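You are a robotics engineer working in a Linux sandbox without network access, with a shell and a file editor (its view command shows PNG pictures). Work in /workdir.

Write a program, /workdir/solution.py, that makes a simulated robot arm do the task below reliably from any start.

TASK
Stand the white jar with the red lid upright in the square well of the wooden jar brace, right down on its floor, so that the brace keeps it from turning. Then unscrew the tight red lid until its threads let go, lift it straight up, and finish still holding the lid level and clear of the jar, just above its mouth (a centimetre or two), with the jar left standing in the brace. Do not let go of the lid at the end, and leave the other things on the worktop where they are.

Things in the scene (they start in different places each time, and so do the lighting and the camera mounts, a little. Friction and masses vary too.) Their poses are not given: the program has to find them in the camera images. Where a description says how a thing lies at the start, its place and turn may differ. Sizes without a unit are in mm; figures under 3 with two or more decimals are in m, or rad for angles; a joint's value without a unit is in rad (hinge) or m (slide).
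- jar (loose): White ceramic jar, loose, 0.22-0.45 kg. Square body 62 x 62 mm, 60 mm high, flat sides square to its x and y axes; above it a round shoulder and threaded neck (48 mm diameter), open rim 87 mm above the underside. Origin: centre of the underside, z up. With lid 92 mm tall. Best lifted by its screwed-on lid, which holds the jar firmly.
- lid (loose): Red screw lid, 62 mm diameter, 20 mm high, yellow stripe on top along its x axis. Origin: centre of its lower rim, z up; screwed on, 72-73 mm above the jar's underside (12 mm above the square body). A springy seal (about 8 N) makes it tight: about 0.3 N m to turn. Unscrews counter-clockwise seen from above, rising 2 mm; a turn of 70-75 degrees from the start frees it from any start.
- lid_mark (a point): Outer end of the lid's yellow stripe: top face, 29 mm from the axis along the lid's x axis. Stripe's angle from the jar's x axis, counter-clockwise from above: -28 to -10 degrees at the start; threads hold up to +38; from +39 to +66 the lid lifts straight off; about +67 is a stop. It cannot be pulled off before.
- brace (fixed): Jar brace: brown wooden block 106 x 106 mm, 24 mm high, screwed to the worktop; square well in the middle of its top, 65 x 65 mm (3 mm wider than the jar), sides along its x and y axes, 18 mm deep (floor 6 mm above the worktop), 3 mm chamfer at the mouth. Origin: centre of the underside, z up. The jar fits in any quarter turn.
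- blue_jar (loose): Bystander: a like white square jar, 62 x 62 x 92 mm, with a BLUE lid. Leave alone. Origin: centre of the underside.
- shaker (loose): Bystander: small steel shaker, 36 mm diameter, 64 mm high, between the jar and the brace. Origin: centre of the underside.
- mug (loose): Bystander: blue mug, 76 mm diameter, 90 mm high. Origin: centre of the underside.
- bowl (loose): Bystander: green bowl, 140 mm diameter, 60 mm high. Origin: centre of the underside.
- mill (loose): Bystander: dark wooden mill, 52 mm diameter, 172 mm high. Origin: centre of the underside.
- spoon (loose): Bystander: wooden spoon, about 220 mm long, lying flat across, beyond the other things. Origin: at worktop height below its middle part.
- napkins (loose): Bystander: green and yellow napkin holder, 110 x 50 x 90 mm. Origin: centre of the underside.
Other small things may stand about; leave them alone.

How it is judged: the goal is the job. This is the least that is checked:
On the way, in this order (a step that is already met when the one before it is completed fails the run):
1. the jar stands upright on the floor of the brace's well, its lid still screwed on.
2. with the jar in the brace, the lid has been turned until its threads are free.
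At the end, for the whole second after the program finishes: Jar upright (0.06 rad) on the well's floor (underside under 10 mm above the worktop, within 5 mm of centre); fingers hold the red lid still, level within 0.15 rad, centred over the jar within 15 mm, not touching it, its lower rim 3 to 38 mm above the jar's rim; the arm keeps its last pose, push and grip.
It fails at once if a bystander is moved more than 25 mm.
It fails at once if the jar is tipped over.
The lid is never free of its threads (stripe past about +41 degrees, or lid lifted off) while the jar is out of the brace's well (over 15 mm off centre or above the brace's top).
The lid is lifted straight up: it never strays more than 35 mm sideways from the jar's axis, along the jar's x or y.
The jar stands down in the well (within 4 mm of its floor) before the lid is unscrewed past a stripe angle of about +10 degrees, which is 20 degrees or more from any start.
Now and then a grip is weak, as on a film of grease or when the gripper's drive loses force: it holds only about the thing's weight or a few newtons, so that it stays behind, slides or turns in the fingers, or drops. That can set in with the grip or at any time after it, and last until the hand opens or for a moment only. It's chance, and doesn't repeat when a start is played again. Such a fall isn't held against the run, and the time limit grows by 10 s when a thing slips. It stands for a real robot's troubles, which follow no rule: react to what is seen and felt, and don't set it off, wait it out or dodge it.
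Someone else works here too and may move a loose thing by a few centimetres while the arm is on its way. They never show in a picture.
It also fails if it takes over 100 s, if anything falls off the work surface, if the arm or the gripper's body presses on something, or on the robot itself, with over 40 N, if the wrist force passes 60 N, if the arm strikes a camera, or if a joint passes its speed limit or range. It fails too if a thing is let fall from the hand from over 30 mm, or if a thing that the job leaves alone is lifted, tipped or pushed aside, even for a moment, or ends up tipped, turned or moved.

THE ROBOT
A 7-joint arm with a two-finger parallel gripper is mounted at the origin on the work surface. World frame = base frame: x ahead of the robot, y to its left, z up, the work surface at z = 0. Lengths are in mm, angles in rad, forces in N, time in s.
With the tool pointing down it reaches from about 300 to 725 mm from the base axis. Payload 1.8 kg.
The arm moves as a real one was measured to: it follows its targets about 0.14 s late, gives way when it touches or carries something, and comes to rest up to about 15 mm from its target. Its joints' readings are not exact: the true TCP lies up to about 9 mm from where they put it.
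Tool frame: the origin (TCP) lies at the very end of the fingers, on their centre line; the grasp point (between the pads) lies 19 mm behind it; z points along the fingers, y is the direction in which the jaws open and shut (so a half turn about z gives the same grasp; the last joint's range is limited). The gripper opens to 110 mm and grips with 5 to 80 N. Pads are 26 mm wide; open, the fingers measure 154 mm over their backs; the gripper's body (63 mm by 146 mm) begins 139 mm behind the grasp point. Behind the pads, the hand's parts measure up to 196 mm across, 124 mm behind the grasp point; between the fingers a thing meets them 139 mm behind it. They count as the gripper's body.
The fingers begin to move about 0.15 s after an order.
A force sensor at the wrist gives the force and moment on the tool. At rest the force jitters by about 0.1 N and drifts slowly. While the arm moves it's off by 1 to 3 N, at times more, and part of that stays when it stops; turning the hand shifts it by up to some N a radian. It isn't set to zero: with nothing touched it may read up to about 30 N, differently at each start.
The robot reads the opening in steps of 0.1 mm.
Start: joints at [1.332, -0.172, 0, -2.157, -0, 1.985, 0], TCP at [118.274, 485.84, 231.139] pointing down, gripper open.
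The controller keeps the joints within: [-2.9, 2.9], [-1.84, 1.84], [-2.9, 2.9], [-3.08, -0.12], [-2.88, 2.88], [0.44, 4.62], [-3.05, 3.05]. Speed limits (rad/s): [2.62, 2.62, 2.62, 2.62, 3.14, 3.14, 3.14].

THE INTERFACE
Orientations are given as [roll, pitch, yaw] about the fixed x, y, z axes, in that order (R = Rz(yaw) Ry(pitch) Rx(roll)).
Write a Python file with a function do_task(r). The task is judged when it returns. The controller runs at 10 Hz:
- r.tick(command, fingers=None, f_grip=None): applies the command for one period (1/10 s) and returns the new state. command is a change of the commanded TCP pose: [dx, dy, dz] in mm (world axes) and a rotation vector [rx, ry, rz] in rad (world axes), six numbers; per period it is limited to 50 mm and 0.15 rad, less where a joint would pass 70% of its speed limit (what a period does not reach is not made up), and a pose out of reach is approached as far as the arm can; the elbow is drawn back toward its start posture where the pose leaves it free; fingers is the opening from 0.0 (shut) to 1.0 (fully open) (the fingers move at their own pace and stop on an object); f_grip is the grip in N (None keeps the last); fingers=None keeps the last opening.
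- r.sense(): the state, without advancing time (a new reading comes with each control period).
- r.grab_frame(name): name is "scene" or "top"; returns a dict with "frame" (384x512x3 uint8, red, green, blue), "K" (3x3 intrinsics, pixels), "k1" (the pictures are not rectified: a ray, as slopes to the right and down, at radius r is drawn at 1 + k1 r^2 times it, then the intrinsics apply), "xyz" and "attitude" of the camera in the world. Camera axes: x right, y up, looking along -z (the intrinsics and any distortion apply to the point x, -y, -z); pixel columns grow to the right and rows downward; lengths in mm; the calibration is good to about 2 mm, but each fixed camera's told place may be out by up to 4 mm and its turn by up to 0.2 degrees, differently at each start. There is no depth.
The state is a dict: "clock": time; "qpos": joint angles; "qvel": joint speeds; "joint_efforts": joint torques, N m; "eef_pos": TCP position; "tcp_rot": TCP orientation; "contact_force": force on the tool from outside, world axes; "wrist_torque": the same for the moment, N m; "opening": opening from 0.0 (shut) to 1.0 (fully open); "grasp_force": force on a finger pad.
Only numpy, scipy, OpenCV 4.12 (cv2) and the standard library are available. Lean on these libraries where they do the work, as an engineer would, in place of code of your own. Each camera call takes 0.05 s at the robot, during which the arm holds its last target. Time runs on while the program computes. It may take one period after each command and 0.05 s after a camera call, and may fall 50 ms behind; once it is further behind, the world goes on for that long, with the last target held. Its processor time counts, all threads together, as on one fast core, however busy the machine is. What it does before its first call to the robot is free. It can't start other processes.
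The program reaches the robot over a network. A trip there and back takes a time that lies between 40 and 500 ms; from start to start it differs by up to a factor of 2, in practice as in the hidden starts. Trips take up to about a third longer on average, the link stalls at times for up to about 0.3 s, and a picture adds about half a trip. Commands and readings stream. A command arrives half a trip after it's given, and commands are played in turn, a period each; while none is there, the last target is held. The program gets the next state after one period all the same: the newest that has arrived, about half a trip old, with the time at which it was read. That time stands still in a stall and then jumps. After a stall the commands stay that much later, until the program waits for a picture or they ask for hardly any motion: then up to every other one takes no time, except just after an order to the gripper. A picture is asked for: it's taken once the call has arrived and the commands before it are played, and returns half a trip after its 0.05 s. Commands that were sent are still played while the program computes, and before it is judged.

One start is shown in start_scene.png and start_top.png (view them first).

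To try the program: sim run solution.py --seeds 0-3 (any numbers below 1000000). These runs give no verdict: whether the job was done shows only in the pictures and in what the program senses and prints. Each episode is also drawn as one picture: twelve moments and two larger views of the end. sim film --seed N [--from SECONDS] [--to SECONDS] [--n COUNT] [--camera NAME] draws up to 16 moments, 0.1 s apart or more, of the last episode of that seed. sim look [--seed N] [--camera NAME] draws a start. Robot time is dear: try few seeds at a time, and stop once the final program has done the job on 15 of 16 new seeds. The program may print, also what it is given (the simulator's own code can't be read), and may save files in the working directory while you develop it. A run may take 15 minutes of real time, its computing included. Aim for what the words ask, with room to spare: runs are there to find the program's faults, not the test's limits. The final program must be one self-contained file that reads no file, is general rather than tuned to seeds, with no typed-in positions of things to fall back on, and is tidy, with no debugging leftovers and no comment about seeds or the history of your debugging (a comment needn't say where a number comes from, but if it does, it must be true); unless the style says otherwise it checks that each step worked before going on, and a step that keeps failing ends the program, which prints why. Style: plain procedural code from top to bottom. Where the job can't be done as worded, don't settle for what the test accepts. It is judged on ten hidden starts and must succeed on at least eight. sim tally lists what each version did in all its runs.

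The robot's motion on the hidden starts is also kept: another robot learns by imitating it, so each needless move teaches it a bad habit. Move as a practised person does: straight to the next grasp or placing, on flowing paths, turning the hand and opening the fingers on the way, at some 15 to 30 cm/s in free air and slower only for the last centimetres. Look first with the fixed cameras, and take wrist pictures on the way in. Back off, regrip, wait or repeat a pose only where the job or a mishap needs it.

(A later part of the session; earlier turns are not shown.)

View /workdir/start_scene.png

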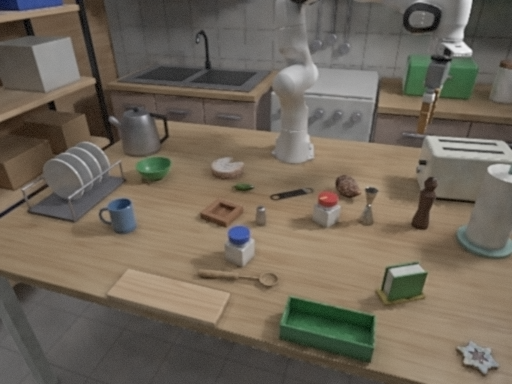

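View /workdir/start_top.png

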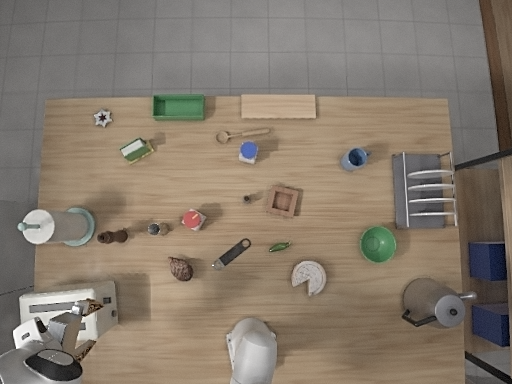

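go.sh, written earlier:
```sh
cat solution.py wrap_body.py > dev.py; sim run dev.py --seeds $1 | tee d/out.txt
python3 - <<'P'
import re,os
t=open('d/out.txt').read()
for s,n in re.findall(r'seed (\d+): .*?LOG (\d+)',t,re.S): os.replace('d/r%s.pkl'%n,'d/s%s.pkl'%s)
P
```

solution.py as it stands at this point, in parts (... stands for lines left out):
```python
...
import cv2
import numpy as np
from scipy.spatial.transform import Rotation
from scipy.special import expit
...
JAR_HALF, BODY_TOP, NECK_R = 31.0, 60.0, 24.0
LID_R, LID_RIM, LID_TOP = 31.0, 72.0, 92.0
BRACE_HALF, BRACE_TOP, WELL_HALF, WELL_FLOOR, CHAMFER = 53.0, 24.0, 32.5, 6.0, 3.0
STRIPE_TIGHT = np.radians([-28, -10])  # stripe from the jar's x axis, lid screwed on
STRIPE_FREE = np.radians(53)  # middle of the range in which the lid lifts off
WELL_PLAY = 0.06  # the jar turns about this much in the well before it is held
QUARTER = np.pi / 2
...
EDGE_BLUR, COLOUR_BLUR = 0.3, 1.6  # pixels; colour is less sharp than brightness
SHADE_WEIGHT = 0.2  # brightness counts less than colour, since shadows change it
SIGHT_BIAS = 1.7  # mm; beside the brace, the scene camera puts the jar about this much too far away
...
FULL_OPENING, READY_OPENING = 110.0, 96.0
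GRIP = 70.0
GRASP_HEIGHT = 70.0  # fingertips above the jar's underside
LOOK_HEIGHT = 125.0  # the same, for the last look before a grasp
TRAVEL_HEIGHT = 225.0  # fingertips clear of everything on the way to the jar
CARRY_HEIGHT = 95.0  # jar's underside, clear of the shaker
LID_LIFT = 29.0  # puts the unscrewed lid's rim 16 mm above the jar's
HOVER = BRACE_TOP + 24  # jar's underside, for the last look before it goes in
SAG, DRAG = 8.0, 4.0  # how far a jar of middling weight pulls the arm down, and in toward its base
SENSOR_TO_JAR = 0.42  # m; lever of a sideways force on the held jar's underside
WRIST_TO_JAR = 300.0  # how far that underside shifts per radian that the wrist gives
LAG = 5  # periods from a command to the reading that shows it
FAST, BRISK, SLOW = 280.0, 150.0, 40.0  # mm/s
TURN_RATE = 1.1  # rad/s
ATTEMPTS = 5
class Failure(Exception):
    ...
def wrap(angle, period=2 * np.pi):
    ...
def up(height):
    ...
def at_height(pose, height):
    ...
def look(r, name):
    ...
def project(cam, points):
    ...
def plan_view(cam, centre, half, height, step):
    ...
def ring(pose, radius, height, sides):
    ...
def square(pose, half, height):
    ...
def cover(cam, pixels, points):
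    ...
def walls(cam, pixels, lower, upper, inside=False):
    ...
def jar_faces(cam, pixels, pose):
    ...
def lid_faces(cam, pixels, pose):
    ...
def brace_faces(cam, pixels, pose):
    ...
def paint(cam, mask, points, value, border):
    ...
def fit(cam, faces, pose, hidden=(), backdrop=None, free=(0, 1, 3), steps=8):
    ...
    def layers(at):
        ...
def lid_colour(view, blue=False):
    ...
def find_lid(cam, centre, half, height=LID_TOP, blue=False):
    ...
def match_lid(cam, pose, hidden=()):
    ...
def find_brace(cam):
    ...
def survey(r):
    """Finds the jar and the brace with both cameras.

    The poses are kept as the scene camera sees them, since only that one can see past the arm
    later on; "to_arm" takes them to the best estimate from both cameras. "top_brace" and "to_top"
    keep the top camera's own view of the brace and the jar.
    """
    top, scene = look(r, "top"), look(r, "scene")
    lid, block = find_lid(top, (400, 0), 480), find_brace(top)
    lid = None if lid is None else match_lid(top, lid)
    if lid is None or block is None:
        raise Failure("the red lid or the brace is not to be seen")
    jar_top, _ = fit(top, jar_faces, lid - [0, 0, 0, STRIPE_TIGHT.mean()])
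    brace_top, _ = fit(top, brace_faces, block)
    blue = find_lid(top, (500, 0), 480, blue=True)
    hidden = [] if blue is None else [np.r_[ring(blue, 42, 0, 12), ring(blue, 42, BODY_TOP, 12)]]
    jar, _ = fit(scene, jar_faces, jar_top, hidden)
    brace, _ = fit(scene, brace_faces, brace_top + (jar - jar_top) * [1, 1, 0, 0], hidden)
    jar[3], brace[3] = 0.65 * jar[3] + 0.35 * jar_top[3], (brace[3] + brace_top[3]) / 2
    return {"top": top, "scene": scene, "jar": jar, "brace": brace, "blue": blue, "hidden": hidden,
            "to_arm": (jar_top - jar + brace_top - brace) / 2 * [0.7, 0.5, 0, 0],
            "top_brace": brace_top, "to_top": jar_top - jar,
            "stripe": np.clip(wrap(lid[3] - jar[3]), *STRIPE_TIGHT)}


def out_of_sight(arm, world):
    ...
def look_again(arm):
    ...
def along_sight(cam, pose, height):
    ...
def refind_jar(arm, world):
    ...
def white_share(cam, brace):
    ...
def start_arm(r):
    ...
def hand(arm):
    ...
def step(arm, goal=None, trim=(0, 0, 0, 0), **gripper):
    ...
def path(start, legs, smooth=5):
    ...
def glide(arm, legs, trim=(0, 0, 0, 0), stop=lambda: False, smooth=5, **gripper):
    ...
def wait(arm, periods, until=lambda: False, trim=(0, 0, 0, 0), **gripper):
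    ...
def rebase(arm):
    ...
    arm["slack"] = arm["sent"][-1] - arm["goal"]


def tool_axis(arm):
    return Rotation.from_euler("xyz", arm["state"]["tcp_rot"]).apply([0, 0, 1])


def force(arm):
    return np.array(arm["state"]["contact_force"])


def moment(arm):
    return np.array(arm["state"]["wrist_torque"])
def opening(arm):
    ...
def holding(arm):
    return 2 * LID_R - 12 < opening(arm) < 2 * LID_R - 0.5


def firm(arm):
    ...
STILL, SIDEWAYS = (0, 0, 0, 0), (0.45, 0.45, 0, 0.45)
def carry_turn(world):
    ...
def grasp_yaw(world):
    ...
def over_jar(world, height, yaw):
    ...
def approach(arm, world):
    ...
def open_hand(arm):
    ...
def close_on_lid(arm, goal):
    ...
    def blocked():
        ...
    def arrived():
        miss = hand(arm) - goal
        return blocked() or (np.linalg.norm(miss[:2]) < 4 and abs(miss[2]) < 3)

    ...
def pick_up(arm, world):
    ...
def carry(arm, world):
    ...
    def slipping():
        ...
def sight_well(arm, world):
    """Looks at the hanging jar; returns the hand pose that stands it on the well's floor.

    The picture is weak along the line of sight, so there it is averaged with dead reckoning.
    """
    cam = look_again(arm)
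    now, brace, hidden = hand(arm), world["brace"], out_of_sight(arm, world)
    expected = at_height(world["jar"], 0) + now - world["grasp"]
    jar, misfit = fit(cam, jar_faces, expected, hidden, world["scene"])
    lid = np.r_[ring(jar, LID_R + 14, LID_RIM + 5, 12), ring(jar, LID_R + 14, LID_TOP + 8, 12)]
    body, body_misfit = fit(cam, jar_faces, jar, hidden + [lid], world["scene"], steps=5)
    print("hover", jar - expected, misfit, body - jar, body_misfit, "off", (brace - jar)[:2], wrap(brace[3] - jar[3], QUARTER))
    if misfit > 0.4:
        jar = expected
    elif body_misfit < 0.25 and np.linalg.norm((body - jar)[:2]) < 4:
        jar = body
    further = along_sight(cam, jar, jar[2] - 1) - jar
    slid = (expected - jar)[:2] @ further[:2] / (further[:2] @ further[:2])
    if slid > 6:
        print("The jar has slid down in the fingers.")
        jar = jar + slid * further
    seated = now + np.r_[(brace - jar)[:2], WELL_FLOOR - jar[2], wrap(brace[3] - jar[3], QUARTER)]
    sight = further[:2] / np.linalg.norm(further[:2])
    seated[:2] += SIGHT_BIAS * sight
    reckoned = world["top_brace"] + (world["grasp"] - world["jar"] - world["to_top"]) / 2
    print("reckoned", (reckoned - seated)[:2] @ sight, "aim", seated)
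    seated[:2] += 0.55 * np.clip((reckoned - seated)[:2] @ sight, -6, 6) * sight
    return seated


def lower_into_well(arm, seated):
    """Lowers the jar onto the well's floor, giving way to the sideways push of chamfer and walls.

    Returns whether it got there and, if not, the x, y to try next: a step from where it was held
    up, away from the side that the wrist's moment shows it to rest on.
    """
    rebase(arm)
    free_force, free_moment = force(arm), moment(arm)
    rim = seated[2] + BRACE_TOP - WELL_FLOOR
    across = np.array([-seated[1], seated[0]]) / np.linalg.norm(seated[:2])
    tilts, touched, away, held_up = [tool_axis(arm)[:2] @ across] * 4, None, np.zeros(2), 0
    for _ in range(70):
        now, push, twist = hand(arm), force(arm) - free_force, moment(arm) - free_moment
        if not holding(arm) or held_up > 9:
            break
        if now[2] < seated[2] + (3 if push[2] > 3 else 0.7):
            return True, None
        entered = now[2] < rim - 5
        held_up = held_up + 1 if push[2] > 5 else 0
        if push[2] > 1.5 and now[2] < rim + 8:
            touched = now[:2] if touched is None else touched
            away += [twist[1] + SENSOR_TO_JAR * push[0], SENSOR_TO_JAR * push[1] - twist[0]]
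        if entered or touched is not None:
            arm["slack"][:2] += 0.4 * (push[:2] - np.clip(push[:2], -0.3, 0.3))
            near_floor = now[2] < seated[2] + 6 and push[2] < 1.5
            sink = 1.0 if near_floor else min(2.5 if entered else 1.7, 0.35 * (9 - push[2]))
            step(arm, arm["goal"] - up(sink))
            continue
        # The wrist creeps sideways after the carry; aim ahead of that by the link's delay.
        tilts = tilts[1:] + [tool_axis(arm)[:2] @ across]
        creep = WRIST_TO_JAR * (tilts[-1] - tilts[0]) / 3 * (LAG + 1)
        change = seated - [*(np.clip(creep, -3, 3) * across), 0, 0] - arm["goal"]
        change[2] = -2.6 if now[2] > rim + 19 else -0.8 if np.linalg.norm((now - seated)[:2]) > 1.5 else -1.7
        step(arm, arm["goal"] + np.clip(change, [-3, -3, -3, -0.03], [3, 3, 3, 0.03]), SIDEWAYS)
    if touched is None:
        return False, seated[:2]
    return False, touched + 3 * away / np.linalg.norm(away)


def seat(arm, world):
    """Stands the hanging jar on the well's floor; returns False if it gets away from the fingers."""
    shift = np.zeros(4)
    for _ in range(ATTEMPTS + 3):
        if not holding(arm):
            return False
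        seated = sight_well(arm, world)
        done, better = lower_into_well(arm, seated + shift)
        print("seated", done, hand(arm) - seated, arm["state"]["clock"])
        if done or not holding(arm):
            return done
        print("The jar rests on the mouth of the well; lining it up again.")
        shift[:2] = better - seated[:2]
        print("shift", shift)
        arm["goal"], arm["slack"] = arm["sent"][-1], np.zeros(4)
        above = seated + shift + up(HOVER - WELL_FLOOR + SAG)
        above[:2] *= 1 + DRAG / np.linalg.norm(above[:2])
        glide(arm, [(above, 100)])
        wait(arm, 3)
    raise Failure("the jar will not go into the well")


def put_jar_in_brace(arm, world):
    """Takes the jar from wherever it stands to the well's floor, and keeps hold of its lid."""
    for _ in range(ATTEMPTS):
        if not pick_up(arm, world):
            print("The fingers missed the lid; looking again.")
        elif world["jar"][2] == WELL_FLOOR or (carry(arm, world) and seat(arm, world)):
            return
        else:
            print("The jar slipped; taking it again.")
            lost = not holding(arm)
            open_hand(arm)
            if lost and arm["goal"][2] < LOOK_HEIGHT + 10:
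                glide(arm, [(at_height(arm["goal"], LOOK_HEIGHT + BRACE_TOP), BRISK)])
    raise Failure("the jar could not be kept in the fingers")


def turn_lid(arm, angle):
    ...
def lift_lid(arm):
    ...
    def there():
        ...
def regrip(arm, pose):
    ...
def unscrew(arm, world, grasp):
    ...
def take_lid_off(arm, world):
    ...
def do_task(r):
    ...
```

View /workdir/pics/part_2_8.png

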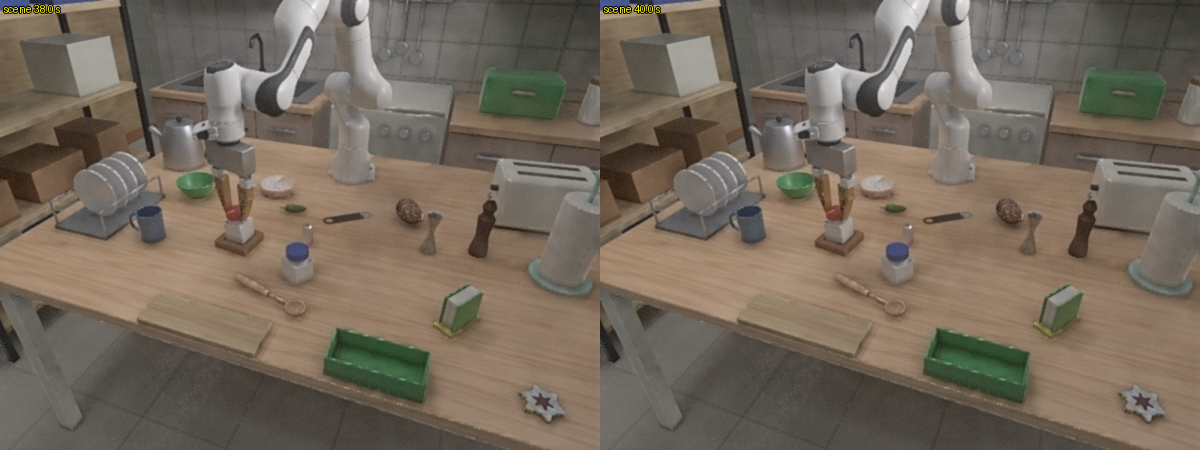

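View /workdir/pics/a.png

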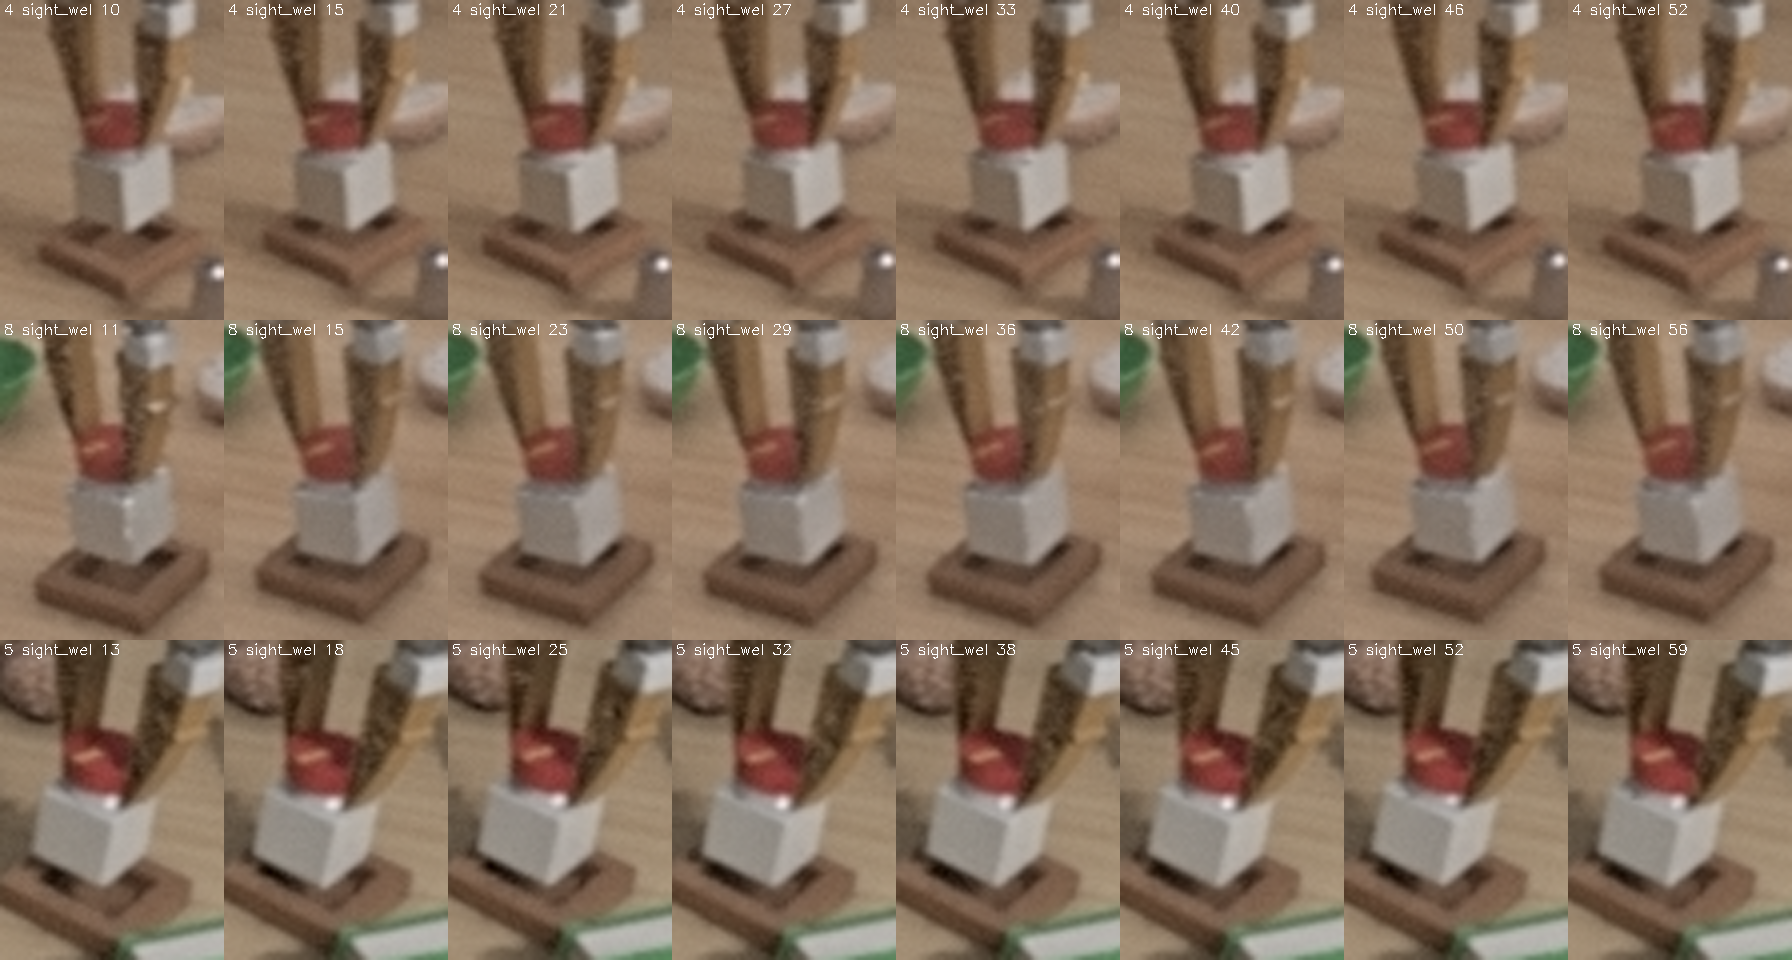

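```bash
cd /workdir && cat > lg5.py <<'P'
import pickle,numpy as np,sys
from scipy.spatial.transform import Rotation as Ro
import v_lean as S
class Fake:
    def __init__(s,c): s.c=c
    def grab_frame(s,n): return s.c[n]
F=lambda a,f:' '.join(f%x for x in a)
L,P=pickle.load(open('d/s%s.pkl'%sys.argv[1],'rb'));a,b=float(sys.argv[2]),float(sys.argv[3]);k=int(sys.argv[4])
w=S.survey(Fake({'top':P[0][2],'scene':P[1][2]})); U=S.corner_walls(w); print(U.round(2))
z0=[s['eef_pos'][2] for t,c,s in L if t=='carry'][0]; n=0; o=(w['brace']+w['to_arm'])[:2]; f0=t0=np.zeros(3)
for i,(tag,c,s) in enumerate(L):
    if tag=='PIC' and i+1<len(L) and L[i+1][0].startswith('lower'): f0=s['contact_force'];t0=s['wrist_torque']
    if not a<=s['clock']<=b: continue
    n+=1
    if n%k and tag!='PIC': continue
    p=s['hand'];f=s['contact_force']-f0;t=s['wrist_torque']-t0
    zt=-U@Ro.from_euler('xyz',s['tcp_rot']).as_matrix()[:2,2]*57.3
    ax=Ro.from_euler('xyz',s['tcp_rot']).as_matrix()[:,2]*.42
    cp=U@(np.array([ax[2]*f[0]-t[1],t[0]+ax[2]*f[1]])/f[2]-ax[:2])*1000 if f[2]>2 else [0,0]
    print('%-3s %5.1f'%(tag[:3],s['clock']),F(U@(p[:2]-o),'%5.1f'),'%5.1f %6.1f'%(p[2]-z0,np.degrees(p[3])),'|',F(U@(c-p)[:2],'%5.1f'),'%5.1f'%(c-p)[2],'| lean',F(zt,'%4.1f'),'| F',F(U@f[:2],'%4.1f'),'%4.1f %5.2f'%(f[2],t[2]),'|',F(cp,'%3.0f'))
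P
python3 lg5.py 0 9 19 2; python3 lg5.py 14 11 40 2 | awk '$5<36'
```

```text
[[ 0.23 -0.97]
 [ 0.97  0.23]]
car   9.2 -99.3  -2.5  93.9  -26.5 |  92.5   1.4   0.3 | lean  1.2  1.6 | F -1.2  3.7 -12.5 -0.00 |   0   0
car   9.4 -48.1 -11.8  99.3  -22.2 |  44.5  10.6 -25.0 | lean  3.6  2.5 | F -1.6  2.6 -8.3 -0.00 |   0   0
car   9.6 -11.6 -12.7  96.0  -19.6 |   7.9  11.4 -33.5 | lean  4.9  3.7 | F  0.9  4.9 -8.2  0.01 |   0   0
car   9.8  -0.6 -11.5  77.4  -18.6 |  -3.0  10.3 -17.4 | lean  5.3  5.6 | F -2.1  3.7 -10.9 -0.01 |   0   0
car  10.0  -4.6 -12.5  55.7  -18.3 |   1.0  11.3   4.3 | lean  5.5  7.3 | F -3.6  3.7 -13.1 -0.04 |   0   0
PIC  10.5  -3.5 -10.5  51.4  -18.3 |  -0.1   9.3   8.7 | lean  5.6  7.4 | F  0.0  0.0  0.0  0.00 |   0   0
low  10.7  -3.7 -10.4  51.4  -18.3 |  -1.0  12.5   5.8 | lean  5.6  7.4 | F  0.1 -0.1 -0.1 -0.00 |   0   0
low  10.9  -3.9 -10.3  51.4  -18.2 |   0.4  16.4   0.2 | lean  5.6  7.4 | F -0.2 -0.1 -0.1 -0.01 |   0   0
low  11.1  -4.9  -9.9  51.2  -17.1 |   1.7  15.9  -5.2 | lean  5.6  7.4 | F  0.4 -0.2 -0.0 -0.00 |   0   0
low  11.3  -5.4  -6.6  48.2  -15.7 |   2.8  15.5  -7.8 | lean  5.6  7.3 | F  0.3 -0.3  0.3 -0.01 |   0   0
low  11.5  -4.2  -5.2  41.6  -15.6 |   2.1  14.1  -6.8 | lean  5.5  7.4 | F  0.0  0.1 -0.8 -0.01 |   0   0
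low  11.7  -3.6  -4.0  36.2  -15.3 |   1.0  12.7  -4.6 | lean  5.5  7.4 | F  0.5 -0.1  0.7  0.00 |   0   0
low  11.9  -2.9  -2.5  30.3  -15.2 |   0.3  11.6  -1.9 | lean  5.5  7.4 | F  0.3  0.4 -0.2 -0.01 |   0   0
low  12.1  -2.5  -1.9  26.0  -15.3 |   1.9  12.7  -0.3 | lean  5.6  7.5 | F  0.3  0.3  0.0 -0.00 |   0   0
low  12.3  -2.8  -1.0  23.7  -15.2 |   6.1  15.9  -0.5 | lean  5.6  7.5 | F -0.1 -0.1  0.1 -0.01 |   0   0
low  12.5  -2.6  -0.6  21.1  -15.3 |   9.9  19.4  -0.3 | lean  5.7  7.5 | F -0.7 -0.0  0.0 -0.01 |   0   0
low  12.7  -1.3   0.7  20.1  -15.4 |  11.4  21.0  -1.1 | lean  5.7  7.4 | F -1.5 -2.4  3.1  0.03 |  -2  56
low  12.9  -0.1   1.3  19.6  -15.5 |  11.9  21.6  -1.0 | lean  5.9  7.5 | F -1.9 -3.1  4.2  0.01 | -12  48
low  13.1   1.8   2.1  18.8  -15.5 |  11.8  21.9   0.3 | lean  6.1  7.8 | F -2.5 -3.8  5.5  0.03 |  24  47
low  13.3   2.7   2.4  18.4  -15.5 |   4.6  15.1  -1.7 | lean  6.3  8.0 | F -2.0 -4.0  5.4  0.03 | -23  37
low  13.5   2.8   2.5  18.3  -15.5 |   1.1  10.5  -4.1 | lean  6.4  8.1 | F -2.0 -4.8  5.3  0.07 |   9  75
low  13.7   4.3   5.9  16.9  -15.0 |  -2.3   3.8  -4.5 | lean  5.7  7.5 | F  0.5 -5.5 11.2  0.12 | -22  54
low  13.9   6.4   9.2  16.8  -15.0 |  -5.2  -2.1  -2.7 | lean  3.9  5.9 | F  1.9 -4.4 11.2  0.07 | -69  11
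low  14.1   6.5   9.3  17.2  -15.0 |  -5.1  -4.2  -1.4 | lean  1.9  3.6 | F  1.6 -4.1 12.6  0.10 | -42   7
low  14.3   5.8   8.5  17.6  -14.9 |  -4.0  -4.6  -0.1 | lean  1.0  1.5 | F  2.1 -2.8  9.7  0.06 | -65  -7
low  14.5   5.4   8.0  17.8  -14.8 |  -2.9  -4.8  -0.2 | lean  0.7  0.6 | F  2.3 -1.7  8.4  0.04 | -73 -37
low  14.7   4.9   7.8  18.2  -14.8 |  -1.7  -4.8  -1.2 | lean  0.6  0.4 | F  2.5 -1.3  7.4  0.03 | -97 -54
low  14.9   4.8   7.6  18.2  -14.8 |  -0.9  -4.9  -2.4 | lean  0.6  0.3 | F  2.3 -1.0  7.3  0.03 | -104 -59
low  15.1   5.0   7.7  18.1  -14.8 |  -0.4  -5.1  -3.4 | lean  0.6  0.3 | F  1.9 -1.2  7.7  0.03 | -90 -48
low  15.3   5.2   7.7  17.9  -14.8 |  -0.1  -5.2  -3.9 | lean  0.6  0.2 | F  1.5 -1.4  8.3  0.04 | -82 -35
low  15.5   5.4   7.7  17.8  -14.9 |   0.1  -5.3  -4.1 | lean  0.6  0.2 | F  1.4 -1.4  8.9  0.05 | -85 -35
low  15.7   5.5   7.6  17.6  -14.9 |   0.3  -5.3  -3.8 | lean  0.6  0.2 | F  1.2 -1.4  9.3  0.06 | -80 -36
low  15.9   5.6   7.6  17.5  -14.9 |   0.5  -5.4  -3.5 | lean  0.6  0.2 | F  1.1 -1.3  9.3  0.06 | -84 -37
low  16.1   5.7   7.5  17.5  -14.9 |   0.6  -5.4  -3.2 | lean  0.6  0.2 | F  0.9 -1.2  9.2  0.06 | -79 -42
low  16.3   5.7   7.5  17.5  -14.9 |   0.6  -5.4  -3.1 | lean  0.6  0.2 | F  0.7 -1.3  9.1  0.06 | -73 -36
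low  16.5   5.7   7.5  17.5  -14.9 |   0.6  -5.4  -3.1 | lean  0.6  0.2 | F  0.6 -1.2  9.3  0.06 | -70 -40
low  16.7   5.7   7.5  17.5  -14.9 |   0.6  -5.5  -3.0 | lean  0.6  0.2 | F  0.6 -1.1  8.9  0.06 | -76 -46
low  16.9   5.7   7.5  17.5  -14.9 |   0.6  -5.5  -3.0 | lean  0.6  0.2 | F  0.8 -1.0  9.1  0.06 | -79 -47
low  17.1   5.7   7.5  17.5  -14.9 |   0.6  -5.5  -3.0 | lean  0.6  0.2 | F  0.7 -1.1  9.0  0.06 | -78 -43
low  17.3   5.7   7.5  17.5  -14.9 |   0.6  -5.5  -2.9 | lean  0.6  0.2 | F  0.9 -1.3  9.0  0.07 | -85 -33
low  17.5   5.7   7.5  17.5  -14.9 |   0.7  -5.5  -3.0 | lean  0.6  0.2 | F  0.6 -1.2  9.0  0.06 | -72 -36
low  17.7   5.7   7.5  17.5  -14.9 |   0.7  -5.5  -3.0 | lean  0.6  0.2 | F  0.3 -1.3  8.8  0.06 | -62 -35
low  17.9   5.7   7.5  17.5  -14.9 |   0.7  -5.6  -3.1 | lean  0.6  0.2 | F  0.8 -1.2  8.9  0.06 | -82 -42
low  18.1   5.7   7.5  17.5  -14.9 |   0.7  -5.6  -3.2 | lean  0.6  0.2 | F  0.7 -1.0  9.0  0.05 | -74 -46
low  18.3   5.7   7.5  17.5  -14.9 |   0.7  -5.6  -3.2 | lean  0.6  0.2 | F  0.7 -1.0  8.8  0.05 | -80 -50
low  18.5   5.7   7.5  17.5  -14.9 |   0.7  -5.6  -3.3 | lean  0.6  0.2 | F  0.6 -1.2  9.1  0.06 | -71 -38
low  18.7   5.7   7.5  17.5  -14.9 |   0.7  -5.6  -3.2 | lean  0.6  0.2 | F  0.6 -1.1  9.2  0.06 | -72 -42
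low  18.9   5.7   7.5  17.5  -14.9 |   0.7  -5.6  -3.0 | lean  0.6  0.2 | F  0.8 -1.2  9.1  0.06 | -80 -36
[[ 0.98  0.22]
 [-0.22  0.98]]
low  14.1  -5.4  -5.6  34.5  -34.6 |   1.8   2.2  -4.5 | lean  7.0  6.1 | F  0.5  0.4 -0.1 -0.01 |   0   0
low  14.3  -5.8  -5.0  29.2  -34.5 |   2.8   2.5  -2.4 | lean  7.1  6.2 | F  0.5  0.5 -0.0  0.01 |   0   0
low  14.5  -5.5  -4.6  25.7  -34.5 |   6.4   6.1  -1.3 | lean  7.0  6.2 | F -0.6 -0.0 -0.0  0.00 |   0   0
low  14.7  -5.4  -4.3  24.4  -34.4 |  10.4   9.9  -1.9 | lean  7.0  6.3 | F -0.4 -0.4  1.9 -0.03 |   0   0
low  14.8  -5.4  -4.0  24.2  -34.4 |  14.4  13.5  -3.1 | lean  7.0  6.4 | F -0.1 -1.4  3.1  0.05 | -29  66
low  15.1  -4.9  -3.4  24.0  -34.3 |  15.8  14.6  -3.2 | lean  7.0  6.6 | F -0.7 -2.5  4.4  0.07 | -27  90
low  15.3  -1.7  -0.4  23.5  -34.3 |  14.6  13.1  -2.1 | lean  6.8  6.7 | F -1.6 -1.4  5.1  0.03 |  14  15
low  15.5   0.2   4.2  21.3  -34.4 |  14.6  10.5   0.9 | lean  6.9  6.7 | F -2.7 -2.0  5.8 -0.03 |  60   3
low  15.7   0.5   3.9  21.6  -34.5 |  15.8  12.8   1.6 | lean  7.1  6.9 | F -2.8 -1.5  4.8 -0.03 |  59  -1
low  15.9   0.7   3.9  21.8  -34.5 |  16.7  14.6   1.8 | lean  7.3  7.0 | F -3.2 -2.0  4.2 -0.02 |  66  -3
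low  16.1   0.9   3.9  22.0  -34.5 |  17.3  16.2   1.6 | lean  7.5  7.1 | F -3.6 -2.5  3.9 -0.03 |  83   3
low  16.2   1.1   4.4  22.1  -34.4 |  17.7  16.9   1.5 | lean  7.7  7.2 | F -3.5 -3.0  3.7 -0.05 |  55  74
low  16.5   1.6   6.3  21.4  -34.4 |  17.7  15.8   2.1 | lean  7.8  7.3 | F -3.9 -3.3  3.4 -0.02 |  87 100
low  16.7   1.6   6.4  21.5  -34.4 |  18.0  16.2   1.6 | lean  7.9  7.3 | F -3.7 -3.6  3.4 -0.02 |  49 115
low  16.9   1.6   6.8  21.5  -34.1 |  18.5  15.7   1.3 | lean  8.0  7.3 | F -4.0 -4.9  4.2 -0.01 |  90 132
low  17.1   1.6   6.7  21.5  -33.4 |  18.9  15.8   1.4 | lean  8.0  7.3 | F -3.9 -4.5  4.1 -0.07 |  64  89
low  17.3   1.8   6.3  21.5  -33.5 |  19.0  16.2   1.5 | lean  8.0  7.4 | F -4.1 -3.1  3.8 -0.08 |  74  60
low  17.5   1.8   6.3  21.4  -35.5 |  19.2  16.2   1.5 | lean  8.0  7.6 | F -4.0 -3.0  3.7  0.11 |  40  86
low  17.7   2.2   6.0  21.2  -36.8 |  18.9  16.5   1.4 | lean  8.0  7.8 | F -4.1 -3.2  3.7  0.12 |  41 110
low  17.8   2.2   6.1  21.2  -36.8 |  19.1  16.5   1.3 | lean  8.1  7.8 | F -4.6 -3.0  3.5  0.13 |  99  81
low  18.1   2.3   6.2  21.2  -35.4 |  19.1  16.4   1.1 | lean  8.1  7.8 | F -3.9 -4.4  4.1 -0.05 |  34 136
low  18.3   2.1   6.1  21.1  -33.7 |  19.7  16.4   1.2 | lean  8.1  7.8 | F -4.7 -3.5  3.8 -0.23 | 111  70
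low  18.4   2.0   6.1  21.1  -33.5 |  19.7  16.4   1.2 | lean  8.1  7.8 | F -4.5 -3.6  3.9 -0.24 |  85  88
low  18.7   2.2   5.9  20.8  -34.8 |  19.5  16.6   1.1 | lean  8.1  7.8 | F -4.6 -3.0  4.2 -0.05 |  64  97
low  18.9   2.2   5.9  20.6  -36.7 |  19.4  16.6   1.4 | lean  8.2  7.8 | F -4.4 -2.9  3.4  0.11 |  78  94
sea  19.1   2.3   5.8  20.6  -36.8 |  17.8  15.2   4.1 | lean  8.2  7.8 | F -4.4 -3.2  4.1  0.10 |  46 101
sea  19.3   2.3   6.0  20.5  -35.8 |  12.2   9.6  14.1 | lean  8.2  7.8 | F -4.1 -4.1  3.8 -0.04 |  52 135
sea  19.5   2.3   5.9  20.5  -35.0 |   5.1   2.8  26.6 | lean  8.2  7.8 | F -4.3 -3.9  3.5 -0.08 | 109 100
sea  19.7   2.4   5.3  20.6  -34.8 |  -1.9  -3.4  38.7 | lean  8.2  7.9 | F -3.6 -2.1  1.2 -0.13 |   0   0
sea  19.9   3.5   4.4  23.6  -34.7 |  -7.2  -6.7  43.2 | lean  8.0  7.8 | F -2.1 -0.2 -1.6 -0.19 |   0   0
sea  20.1   5.3   3.4  35.3  -34.6 |  -9.7  -6.3  32.7 | lean  7.4  7.6 | F  1.1  1.3 -1.1  0.05 |   0   0
low  22.5  -7.9  -2.9  33.5  -35.1 |   0.7   8.3   0.1 | lean  7.0  7.2 | F -0.1 -0.2  0.2 -0.00 |   0   0
low  22.6  -8.3  -2.4  31.6  -35.4 |   3.0   7.7  -1.2 | lean  7.0  7.2 | F  0.2 -0.5 -0.1 -0.01 |   0   0
low  22.9  -8.6  -1.6  29.6  -35.7 |   4.7   7.1  -2.4 | lean  7.0  7.1 | F -0.0 -0.2  0.2 -0.02 |   0   0
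low  23.1  -8.0  -1.5  27.1  -35.7 |   8.1  11.0  -2.3 | lean  6.9  7.1 | F  0.0  0.2  0.2  0.00 |   0   0
low  23.3  -7.4  -1.5  24.3  -35.8 |  11.5  14.9  -1.9 | lean  6.9  7.1 | F -0.2 -1.6  3.4  0.09 | -13  72
low  23.5  -7.3  -1.5  24.3  -35.8 |  15.5  18.9  -2.1 | lean  6.9  7.1 | F -0.3 -1.6  3.6  0.09 |  -8  64
low  23.7  -5.7  -0.2  23.9  -35.8 |  15.8  19.2  -1.9 | lean  6.8  7.2 | F -0.8 -1.9  4.7  0.10 | -41  36
low  23.9  -1.7   3.5  23.3  -35.7 |  13.8  17.3  -0.8 | lean  6.6  7.2 | F -0.5 -1.7  5.5  0.09 | -37  49
low  24.1   1.2   7.0  20.1  -35.9 |  13.0  15.5   1.8 | lean  6.7  7.2 | F -1.1 -3.6  3.5  0.06 |   2  55
low  24.3   1.3   6.4  19.3  -36.0 |  14.5  16.6   2.2 | lean  7.1  7.3 | F -2.1 -2.9  2.6  0.03 |  60  43
low  24.5   1.4   6.5  19.4  -36.0 |  15.5  17.3   1.4 | lean  7.3  7.3 | F -2.5 -3.5  3.6  0.03 |  49  69
low  24.7   1.4   6.4  19.4  -36.1 |  16.4  17.8   1.0 | lean  7.5  7.4 | F -3.4 -3.6  3.6  0.03 |  93  68
low  24.9   1.4   6.5  19.4  -36.1 |  17.2  18.3   1.0 | lean  7.6  7.4 | F -3.4 -3.9  4.2  0.03 |  65  61
low  25.1   1.5   6.5  19.5  -36.1 |  17.9  18.8   1.1 | lean  7.8  7.5 | F -3.5 -3.8  4.3  0.03 |  48  32
low  25.3   1.5   6.6  19.5  -36.1 |  18.5  19.2   1.3 | lean  7.9  7.5 | F -3.7 -4.2  4.3  0.04 |  54  59
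low  25.5   1.5   6.9  19.6  -35.7 |  19.0  19.1   1.3 | lean  8.0  7.5 | F -3.6 -5.5  4.2  0.03 |  42  99
low  25.7   1.6   6.8  19.7  -35.1 |  19.5  18.6   1.4 | lean  8.0  7.5 | F -4.2 -5.5  4.4  0.00 |  88  63
low  25.9   1.7   6.7  19.7  -35.3 |  19.5  18.4   1.6 | lean  8.1  7.5 | F -4.6 -4.9  4.2  0.00 | 110  59
low  26.0   1.5   6.8  19.6  -36.8 |  19.5  18.3   1.8 | lean  8.2  7.6 | F -4.6 -4.7  3.8  0.23 |  95  76
low  26.3   1.8   6.4  19.4  -38.4 |  19.3  18.8   2.1 | lean  8.2  7.7 | F -3.8 -4.4  4.2  0.25 |  17  72
low  26.5   1.8   6.5  19.4  -38.4 |  19.3  18.8   2.1 | lean  8.2  7.7 | F -4.4 -4.7  4.1  0.24 |  74  70
low  26.7   1.9   6.5  19.3  -36.9 |  19.2  18.6   2.3 | lean  8.2  7.7 | F -3.9 -5.0  4.0  0.01 |  53  55
low  26.9   1.8   6.5  19.3  -35.4 |  19.3  18.1   2.3 | lean  8.2  7.7 | F -4.8 -5.4  4.0 -0.10 | 137  93
low  27.1   1.8   6.5  19.3  -35.3 |  19.3  17.7   2.2 | lean  8.2  7.7 | F -4.5 -5.1  3.5 -0.12 | 117  66
low  27.3   1.7   6.5  19.2  -36.5 |  19.4  17.5   2.0 | lean  8.2  7.7 | F -4.4 -4.6  3.8  0.02 |  77 120
low  27.5   1.7   6.3  19.1  -38.3 |  19.5  17.7   1.9 | lean  8.2  7.7 | F -3.7 -4.1  3.6  0.26 |  41  70
sea  27.7   1.8   6.1  19.0  -38.5 |  18.0  16.3   4.6 | lean  8.2  7.7 | F -4.1 -4.2  3.5  0.24 |  66  81
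sea  27.9   1.8   6.2  18.9  -37.4 |  12.7  10.7  14.8 | lean  8.2  7.7 | F -3.9 -3.9  3.7  0.01 |  83  29
sea  28.1   1.8   6.2  18.9  -36.7 |   6.0   3.7  27.6 | lean  8.2  7.7 | F -3.9 -4.9  3.0  0.00 | 115 121
sea  28.3   2.0   5.6  19.0  -36.5 |  -0.6  -2.6  39.8 | lean  8.2  7.7 | F -2.8 -3.2  0.9 -0.01 |   0   0
sea  28.5   3.0   4.8  21.8  -36.2 |  -5.7  -6.1  44.9 | lean  8.0  7.7 | F -2.4 -1.7 -1.9 -0.09 |   0   0
sea  28.7   5.6   4.0  35.7  -36.0 |  -8.9  -6.0  32.3 | lean  7.3  7.6 | F -0.5 -0.6 -0.1  0.06 |   0   0
low  31.0  -7.5  -4.0  33.5  -35.8 |   0.9   8.2   0.1 | lean  7.0  7.3 | F -0.2  0.3  0.3  0.01 |   0   0
low  31.2  -7.8  -3.6  31.4  -35.8 |   3.2   8.0  -1.0 | lean  7.0  7.3 | F -0.5  0.1  0.1  0.01 |   0   0
low  31.4  -8.0  -2.8  29.9  -36.0 |   4.7   7.7  -2.7 | lean  6.9  7.2 | F -0.4  0.3 -0.1  0.00 |   0   0
low  31.6  -7.5  -2.4  27.6  -36.3 |   8.2  11.3  -2.8 | lean  6.9  7.2 | F -0.3  0.4 -0.1  0.00 |   0   0
low  31.8  -6.9  -2.3  24.2  -36.5 |  11.6  15.2  -1.8 | lean  6.9  7.2 | F  0.2 -1.3  2.8  0.14 | -38 -13
low  32.0  -6.8  -2.3  24.2  -36.5 |  15.5  19.2  -2.5 | lean  6.9  7.2 | F -0.2 -1.2  3.1  0.12 | -39  -9
low  32.2  -5.3  -1.0  23.8  -36.6 |  16.0  19.6  -2.6 | lean  6.8  7.2 | F -1.1 -2.2  4.4  0.09 | -15  67
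low  32.4  -1.1   3.0  23.2  -36.5 |  13.8  17.4  -1.7 | lean  6.6  7.2 | F -1.2 -0.9  4.1  0.11 |  10 -34
low  32.6   1.5   6.6  19.6  -36.7 |  13.1  15.8   0.8 | lean  6.8  7.2 | F -1.5 -3.7  2.9  0.04 |  39  70
low  32.8   1.6   6.1  18.4  -36.8 |  10.0  13.6  -0.4 | lean  7.0  7.3 | F -2.4 -3.2  2.4  0.03 | 119  50
low  33.0   1.7   6.1  18.5  -36.9 |   4.1   7.5  -4.5 | lean  7.3  7.3 | F -2.8 -3.4  3.1  0.03 |  67  47
low  33.2   1.8   6.0  18.5  -36.9 |   0.5   2.9  -8.2 | lean  7.4  7.3 | F -3.4 -3.4  4.2 -0.00 |  42  23
low  33.4   2.8   3.4  12.7  -37.1 |  -3.0   3.3  -5.2 | lean  6.0  6.9 | F -5.7 -1.1 10.2 -0.12 |  43  -8
low  33.6   3.4   2.6  10.7  -37.8 |  -6.3   3.6  -3.4 | lean  3.4  5.0 | F -3.4  0.1  7.7 -0.03 |   8 -21
low  33.8   3.0   1.6   8.4  -38.0 |  -7.3   4.6  -2.0 | lean  1.6  2.9 | F -2.1 -0.6  6.8  0.03 | -13  43
tur  34.0   3.5   4.1   7.2  -38.1 |  -4.0   1.6   1.4 | lean  0.7  1.6 | F -0.6  0.6  6.6  0.04 | -63 -28
tur  34.2   2.6   4.4   6.9  -38.1 |  -1.4   0.6   3.1 | lean  0.3  1.3 | F -0.9  0.7  6.4  0.02 | -30 -63
tur  34.3   2.6   4.6   7.1  -37.9 |  -0.8   0.2   4.0 | lean  0.2  1.2 | F -0.7  0.5  5.9  0.02 | -39 -62
tur  34.6   2.8   4.4   7.5  -32.2 |  -0.6   0.3   4.3 | lean  0.2  0.9 | F -2.9 -0.1  7.2 -0.19 | -14 -41
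tur  34.8   1.9   4.5   7.7  -23.4 |   0.5  -0.0   4.6 | lean  0.4  0.3 | F -3.7 -1.2  6.9 -0.16 |  11 -58
tur  35.0   1.3   3.8   8.0  -11.3 |   0.8   0.7   4.8 | lean  0.5  0.0 | F -3.5 -0.8  5.8 -0.17 |  15 -100
tur  35.2   1.1   3.0   8.2    0.2 |   0.5   1.1   4.9 | lean  0.5  0.1 | F -2.6 -2.1  5.3 -0.16 | -42 -28
tur  35.4   1.1   1.6   8.7   14.4 |   0.3   1.8   4.7 | lean  0.5  0.2 | F -2.7 -1.3  5.9 -0.14 | -32 -101
tur  35.6   0.6   1.2   9.0   24.4 |   0.6   1.3   4.4 | lean  0.5  0.2 | F -2.9 -1.8  7.4 -0.11 | -30 -63
PIC  36.2   0.6   0.5   9.4   36.8 |   0.7   2.0   3.9 | lean  0.5  0.1 | F -2.2 -2.3  4.4 -0.09 | -42 -84
lif  36.3   0.6   0.5   9.4   36.9 |   0.7   2.0   4.3 | lean  0.5  0.1 | F -1.9 -2.0  4.4 -0.09 | -74 -119
lif  36.5   0.6   0.5   9.4   36.9 |   0.7   2.0   8.8 | lean  0.5  0.1 | F -2.1 -2.2  4.5 -0.10 | -50 -95
lif  36.7   0.6   0.4   9.4   36.9 |   0.7   2.1  17.4 | lean  0.5  0.1 | F -2.0 -1.9  4.2 -0.09 | -59 -97
lif  36.9   0.6   0.3   9.6   37.0 |   0.6   2.3  26.2 | lean  0.5  0.1 | F -1.5 -1.1  2.7 -0.06 | -88 -192
lif  37.1   1.4   0.2  11.6   37.2 |  -0.2   2.4  31.9 | lean  0.3  0.1 | F -0.4 -0.7  1.2 -0.03 |   0   0
lif  37.3   1.4  -0.4  19.6   37.3 |  -0.6   3.1  26.7 | lean  0.2  0.3 | F -1.2 -0.7  2.1 -0.02 | -66 -155
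lif  37.5   3.2  -0.3  30.4   37.4 |  -2.6   3.3  16.1 | lean -0.1  0.5 | F -0.5  0.7  2.9 -0.03 | -78 -259
```

```bash
cd /workdir && cp v_lean.py solution.py && python3 - <<'P'
t=open('solution.py').read()
def rep(a,b):
    global t
    assert t.count(a)==1,(t.count(a),a)
    t=t.replace(a,b)
rep('''LEAN, LEAN_RATE = 0.16, 0.018  # the jar goes in leaning, one corner first; rad, and rad per period
''','''SENSOR_TO_JAR = 0.42  # m, from the wrist's sensor to the held jar's underside
LEAN, LEAN_RATE = 0.21, 0.022  # the jar goes in leaning, one corner first; rad, and rad per period
WALL_PUSH, DOWN_PUSH = 1.3, 11.0  # N
''')
rep('''    later on; "to_arm" takes them to the best estimate from both cameras.
''','''    later on; "to_arm" takes them to the best estimate from both cameras. "top_brace" and "to_top"
    keep the top camera's own view of the brace and the jar.
''')
rep('''[0.7, 0.5, 0, 0],
''','''[0.7, 0.5, 0, 0],
            "top_brace": brace_top, "to_top": jar_top - jar,
''')
rep('''    """Looks at the hanging jar; returns the hand pose that stands it on the well's floor."""
''','''    """Looks at the hanging jar; returns the hand pose that stands it on the well's floor.

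    The picture is weak along the line of sight, so there it is averaged with dead reckoning.
    """
''')
rep('''    axis = Rotation.from_euler("xyz", arm["state"]["tcp_rot"]).apply(arm["load"])
''','''    axis = tool_turn(arm).apply(arm["load"])
''')
a=t.index('    jar[:2] -= SIGHT_BIAS'); b=t.index('def put_jar_in_brace')
t=t[:a]+'''    seated = now + np.r_[(brace - jar)[:2], WELL_FLOOR - jar[2], wrap(brace[3] - jar[3], QUARTER)]
    sight = further[:2] / np.linalg.norm(further[:2])
    seated[:2] += SIGHT_BIAS * sight
    reckoned = world["top_brace"] + (world["grasp"] - world["jar"] - world["to_top"]) / 2
    print("reckoned", (reckoned - seated)[:2] @ sight, "aim", seated)
    seated[:2] += 0.5 * np.clip((reckoned - seated)[:2] @ sight, -6, 6) * sight
    return seated


def push_on_jar(arm, free):
    """The force on the jar's underside since the readings free; its level part from the steadier moment."""
    upward = force(arm)[2] - free[0][2]
    twist = moment(arm) - free[1]
    x, y, z = tool_turn(arm).apply([0, 0, SENSOR_TO_JAR])
    return np.array([(x * upward + twist[1]) / z, (y * upward - twist[0]) / z, upward])


def lower_into_well(arm, seated, toward):
    """Puts the leaning jar in the well, corner first; returns whether it ends upright on the floor.

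    The low corner is dipped in and moved against the two walls that the rows of toward point at.
    These then guide the rest of the jar, whose play in the well is less than the camera's error.
    """
    rebase(arm)
    free = force(arm), moment(arm)
    rim = seated[2] + BRACE_TOP - WELL_FLOOR
    slide, lean = np.full(2, -INSET), arm["lean_goal"]
    glide(arm, [(np.r_[seated[:2] + slide @ toward, rim + 5, seated[3]], 30)], SIDEWAYS, smooth=2)
    for _ in range(20):
        against = -toward @ push_on_jar(arm, free)[:2]
        if against.min() > 0.6 or not holding(arm):
            break
        slide += np.where(against > 0.6, 0.4 * (WALL_PUSH - against), np.where(slide < 4, 1.5, 0.7))
        step(arm, np.r_[seated[:2] + slide @ toward, max(arm["goal"][2] - 0.7, rim + 1), seated[3]])
    print("walls", against, slide, hand(arm) - seated)
    held_up = 0
    for _ in range(70):
        height, push = hand(arm)[2] - seated[2], push_on_jar(arm, free)
        if height < (3.5 if push[2] > 3 else 0.7) and np.linalg.norm(arm["lean"]) < 0.02:
            return True
        held_up = held_up + 1 if push[2] > 6 and height > 3.5 else 0
        if held_up > 28 or not holding(arm):
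            break
        inside = height < 11
        arm["lean_goal"] = lean * (0 if inside else 0.6)
        slide += np.clip(0.45 * ((0 if inside else WALL_PUSH) + toward @ push[:2]), -1.5, 0.7)
        sink = min(2.0, 0.35 * ((6 if height < 3.5 else DOWN_PUSH) - push[2]))
        wriggle = 0.06 * np.sin(max(held_up - 8, 0) * 0.45)
        step(arm, np.r_[seated[:2] + slide @ toward, arm["goal"][2] - sink, seated[3] + wriggle])
    return False


def seat(arm, world):
    """Stands the hanging jar on the well's floor; returns False if it gets away from the fingers."""
    toward = corner_walls(world)
    for _ in range(ATTEMPTS):
        if not holding(arm):
            return False
        seated = sight_well(arm, world)
        done = lower_into_well(arm, seated, toward)
        print("seated", done, hand(arm) - seated, arm["state"]["clock"])
        if done or not holding(arm):
            return done
        print("The jar sticks in the mouth of the well; lining it up again.")
        arm["goal"], arm["slack"] = arm["sent"][-1], np.zeros(4)
        glide(arm, [(seated + [*(-INSET * toward.sum(0)), HOVER - WELL_FLOOR + 2 * SAG, 0], 80)])
        arm["lean_goal"] = corner_lean(world)
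        wait(arm, 15, lambda: np.linalg.norm(arm["lean_goal"] - arm["lean"]) < 0.005)
        glide(arm, [(arm["goal"] - up(SAG), SLOW)])
    raise Failure("the jar will not go into the well")


'''+t[b:]
rep('''def force(arm):''','''def tool_turn(arm):
    return Rotation.from_euler("xyz", arm["state"]["tcp_rot"])


def force(arm):''')
rep('np.linalg.norm(miss[:2]) < 3 and','np.linalg.norm(miss[:2]) < 4 and')
rep('< opening(arm) < 2 * LID_R + 1','< opening(arm) < 2 * LID_R - 0.5')
open('solution.py','w').write(t)
P
sed -i 's/^import v_lean as S/import solution as S/' lg5.py
bash go.sh 4,8 | grep -v "drawn\|printed\|LOG"
```

```text
seed 4: ran (53.46 s, 0.82 s of it while the program computed)
  peaks (forces smoothed over 0.04 s; joint_speed as a share of its limit): {'wrist_N': 9.79, 'joint_speed': 0.3}
    [502.48 131.38   0.    -0.53] [ 451.07 -168.23    0.      1.25] [6.19 0.66 0.   0.  ] -14.133697172619948
    refind [-1.34 -0.39  0.   -0.01] 0.19611779767818435
    grip [ 2.71  2.58  2.16 -0.  ] 57.39113122171946 69.85737456472293
    hover [7.26 6.27 0.   0.01] 0.14874933825998077 [-0.1   0.42  0.   -0.  ] 0.0963056123317017 off [ 5.29 -9.25] -0.01889126088634452
    reckoned -8.547983444143403 aim [ 451.44 -172.28   78.16   -0.31]
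    walls [1.38 0.77] [5.1 6.1] [-0.73  2.92 23.45 -0.  ]
    seated False [ 5.93  3.75 13.43  0.01] 15.7167
    The jar sticks in the mouth of the well; lining it up again.
    hover [ 4.06  4.36  0.   -0.03] 0.14890083438666546 [-1.19  0.22  0.   -0.02] 0.10347607499775195 off [14.45 -5.91] 0.0357001861125017
    reckoned -3.7681356250014733 aim [ 455.73 -170.17   78.16   -0.25]
    walls [1.37 0.76] [6.22 6.43] [ 4.69 -1.02 20.85  0.  ]
    seated False [ 3.5   1.97 13.54  0.02] 24.15
    The jar sticks in the mouth of the well; lining it up again.
    hover [ 4.54  4.65  0.   -0.09] 0.15363093386810145 [-1.05  0.3   0.   -0.02] 0.10671273135800655 off [10.44 -8.35] 0.0340094673434157
    reckoned -4.489709830473991 aim [ 455.1  -170.54   78.16   -0.19]
    walls [1.43 0.89] [6.18 6.36] [ 2.77 -0.34 21.31  0.  ]
    seated False [ 4.08  1.52 13.78  0.01] 32.35
    The jar sticks in the mouth of the well; lining it up again.
    hover [ 4.05  4.8   0.   -0.17] 0.1523357550777327 [-1.59  0.08  0.   -0.02] 0.11116588129527566 off [11.65 -8.58] 0.04794513655710553
    reckoned -3.5107281875103378 aim [ 456.13 -170.47   78.16   -0.11]
    walls [1.73 1.2 ] [6.19 7.06] [ 4.93 -1.   20.73  0.  ]
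    seated False [ 2.98  1.55 13.74 -0.01] 41.1417
    The jar sticks in the mouth of the well; lining it up again.
    hover [ 4.6   5.22  0.   -0.23] 0.1511284972679188 [-1.04  0.69  0.   -0.02] 0.10599595496347376 off [10.3  -8.37] 0.03399262964706651
    reckoned -4.931861491038541 aim [ 455.03 -171.5    78.16   -0.05]
    walls [1.48 0.89] [6.1 6.3] [ 2.9   0.11 21.26  0.  ]
    seated False [ 4.25  1.72 13.86  0.  ] 49.5667
    The jar sticks in the mouth of the well; lining it up again.
    Stopped: the jar will not go into the well
seed 8: ran (21.35 s, 0.48 s of it while the program computed)
  peaks (forces smoothed over 0.04 s; joint_speed as a share of its limit): {'wrist_N': 10.3, 'joint_speed': 0.36}
    [493.38 203.39   0.     0.27] [ 573.5  -198.11    0.      1.45] [-4.43 -0.61  0.   -0.  ] -25.38563309857354
    refind [-0.98  0.59  0.   -0.01] 0.1605061224509871
    grip [ 1.7   2.95  2.07 -0.  ] 57.96850678733031 69.99988698192283
    hover [-3.51 -0.07  0.   -0.06] 0.1357941131039886 [ 0.12  0.23  0.   -0.  ] 0.12559413861498853 off [12.31 -4.22] 0.05655453391287235
    reckoned 2.6255125640614754 aim [ 572.85 -196.66   78.07   -0.33]
    walls [0.66 1.8 ] [8.2  6.81] [ 0.87  3.86 22.82  0.  ]
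    seated True [-1.14 -1.82  2.74  0.02] 15.275
    stripe 61.602509335783935 [-5.11 -1.34  8.   -0.5 ] 57.96850678733031
    lifted [ 1.03 -2.61 27.81  0.01] [ 1.03 -1.66 27.36  0.01] 0.2010491777402436 0.8603351955307262 0.8715083798882681 57.96850678733031
    Done: the jar stands in the brace and its lid is held above it.
2 run
```

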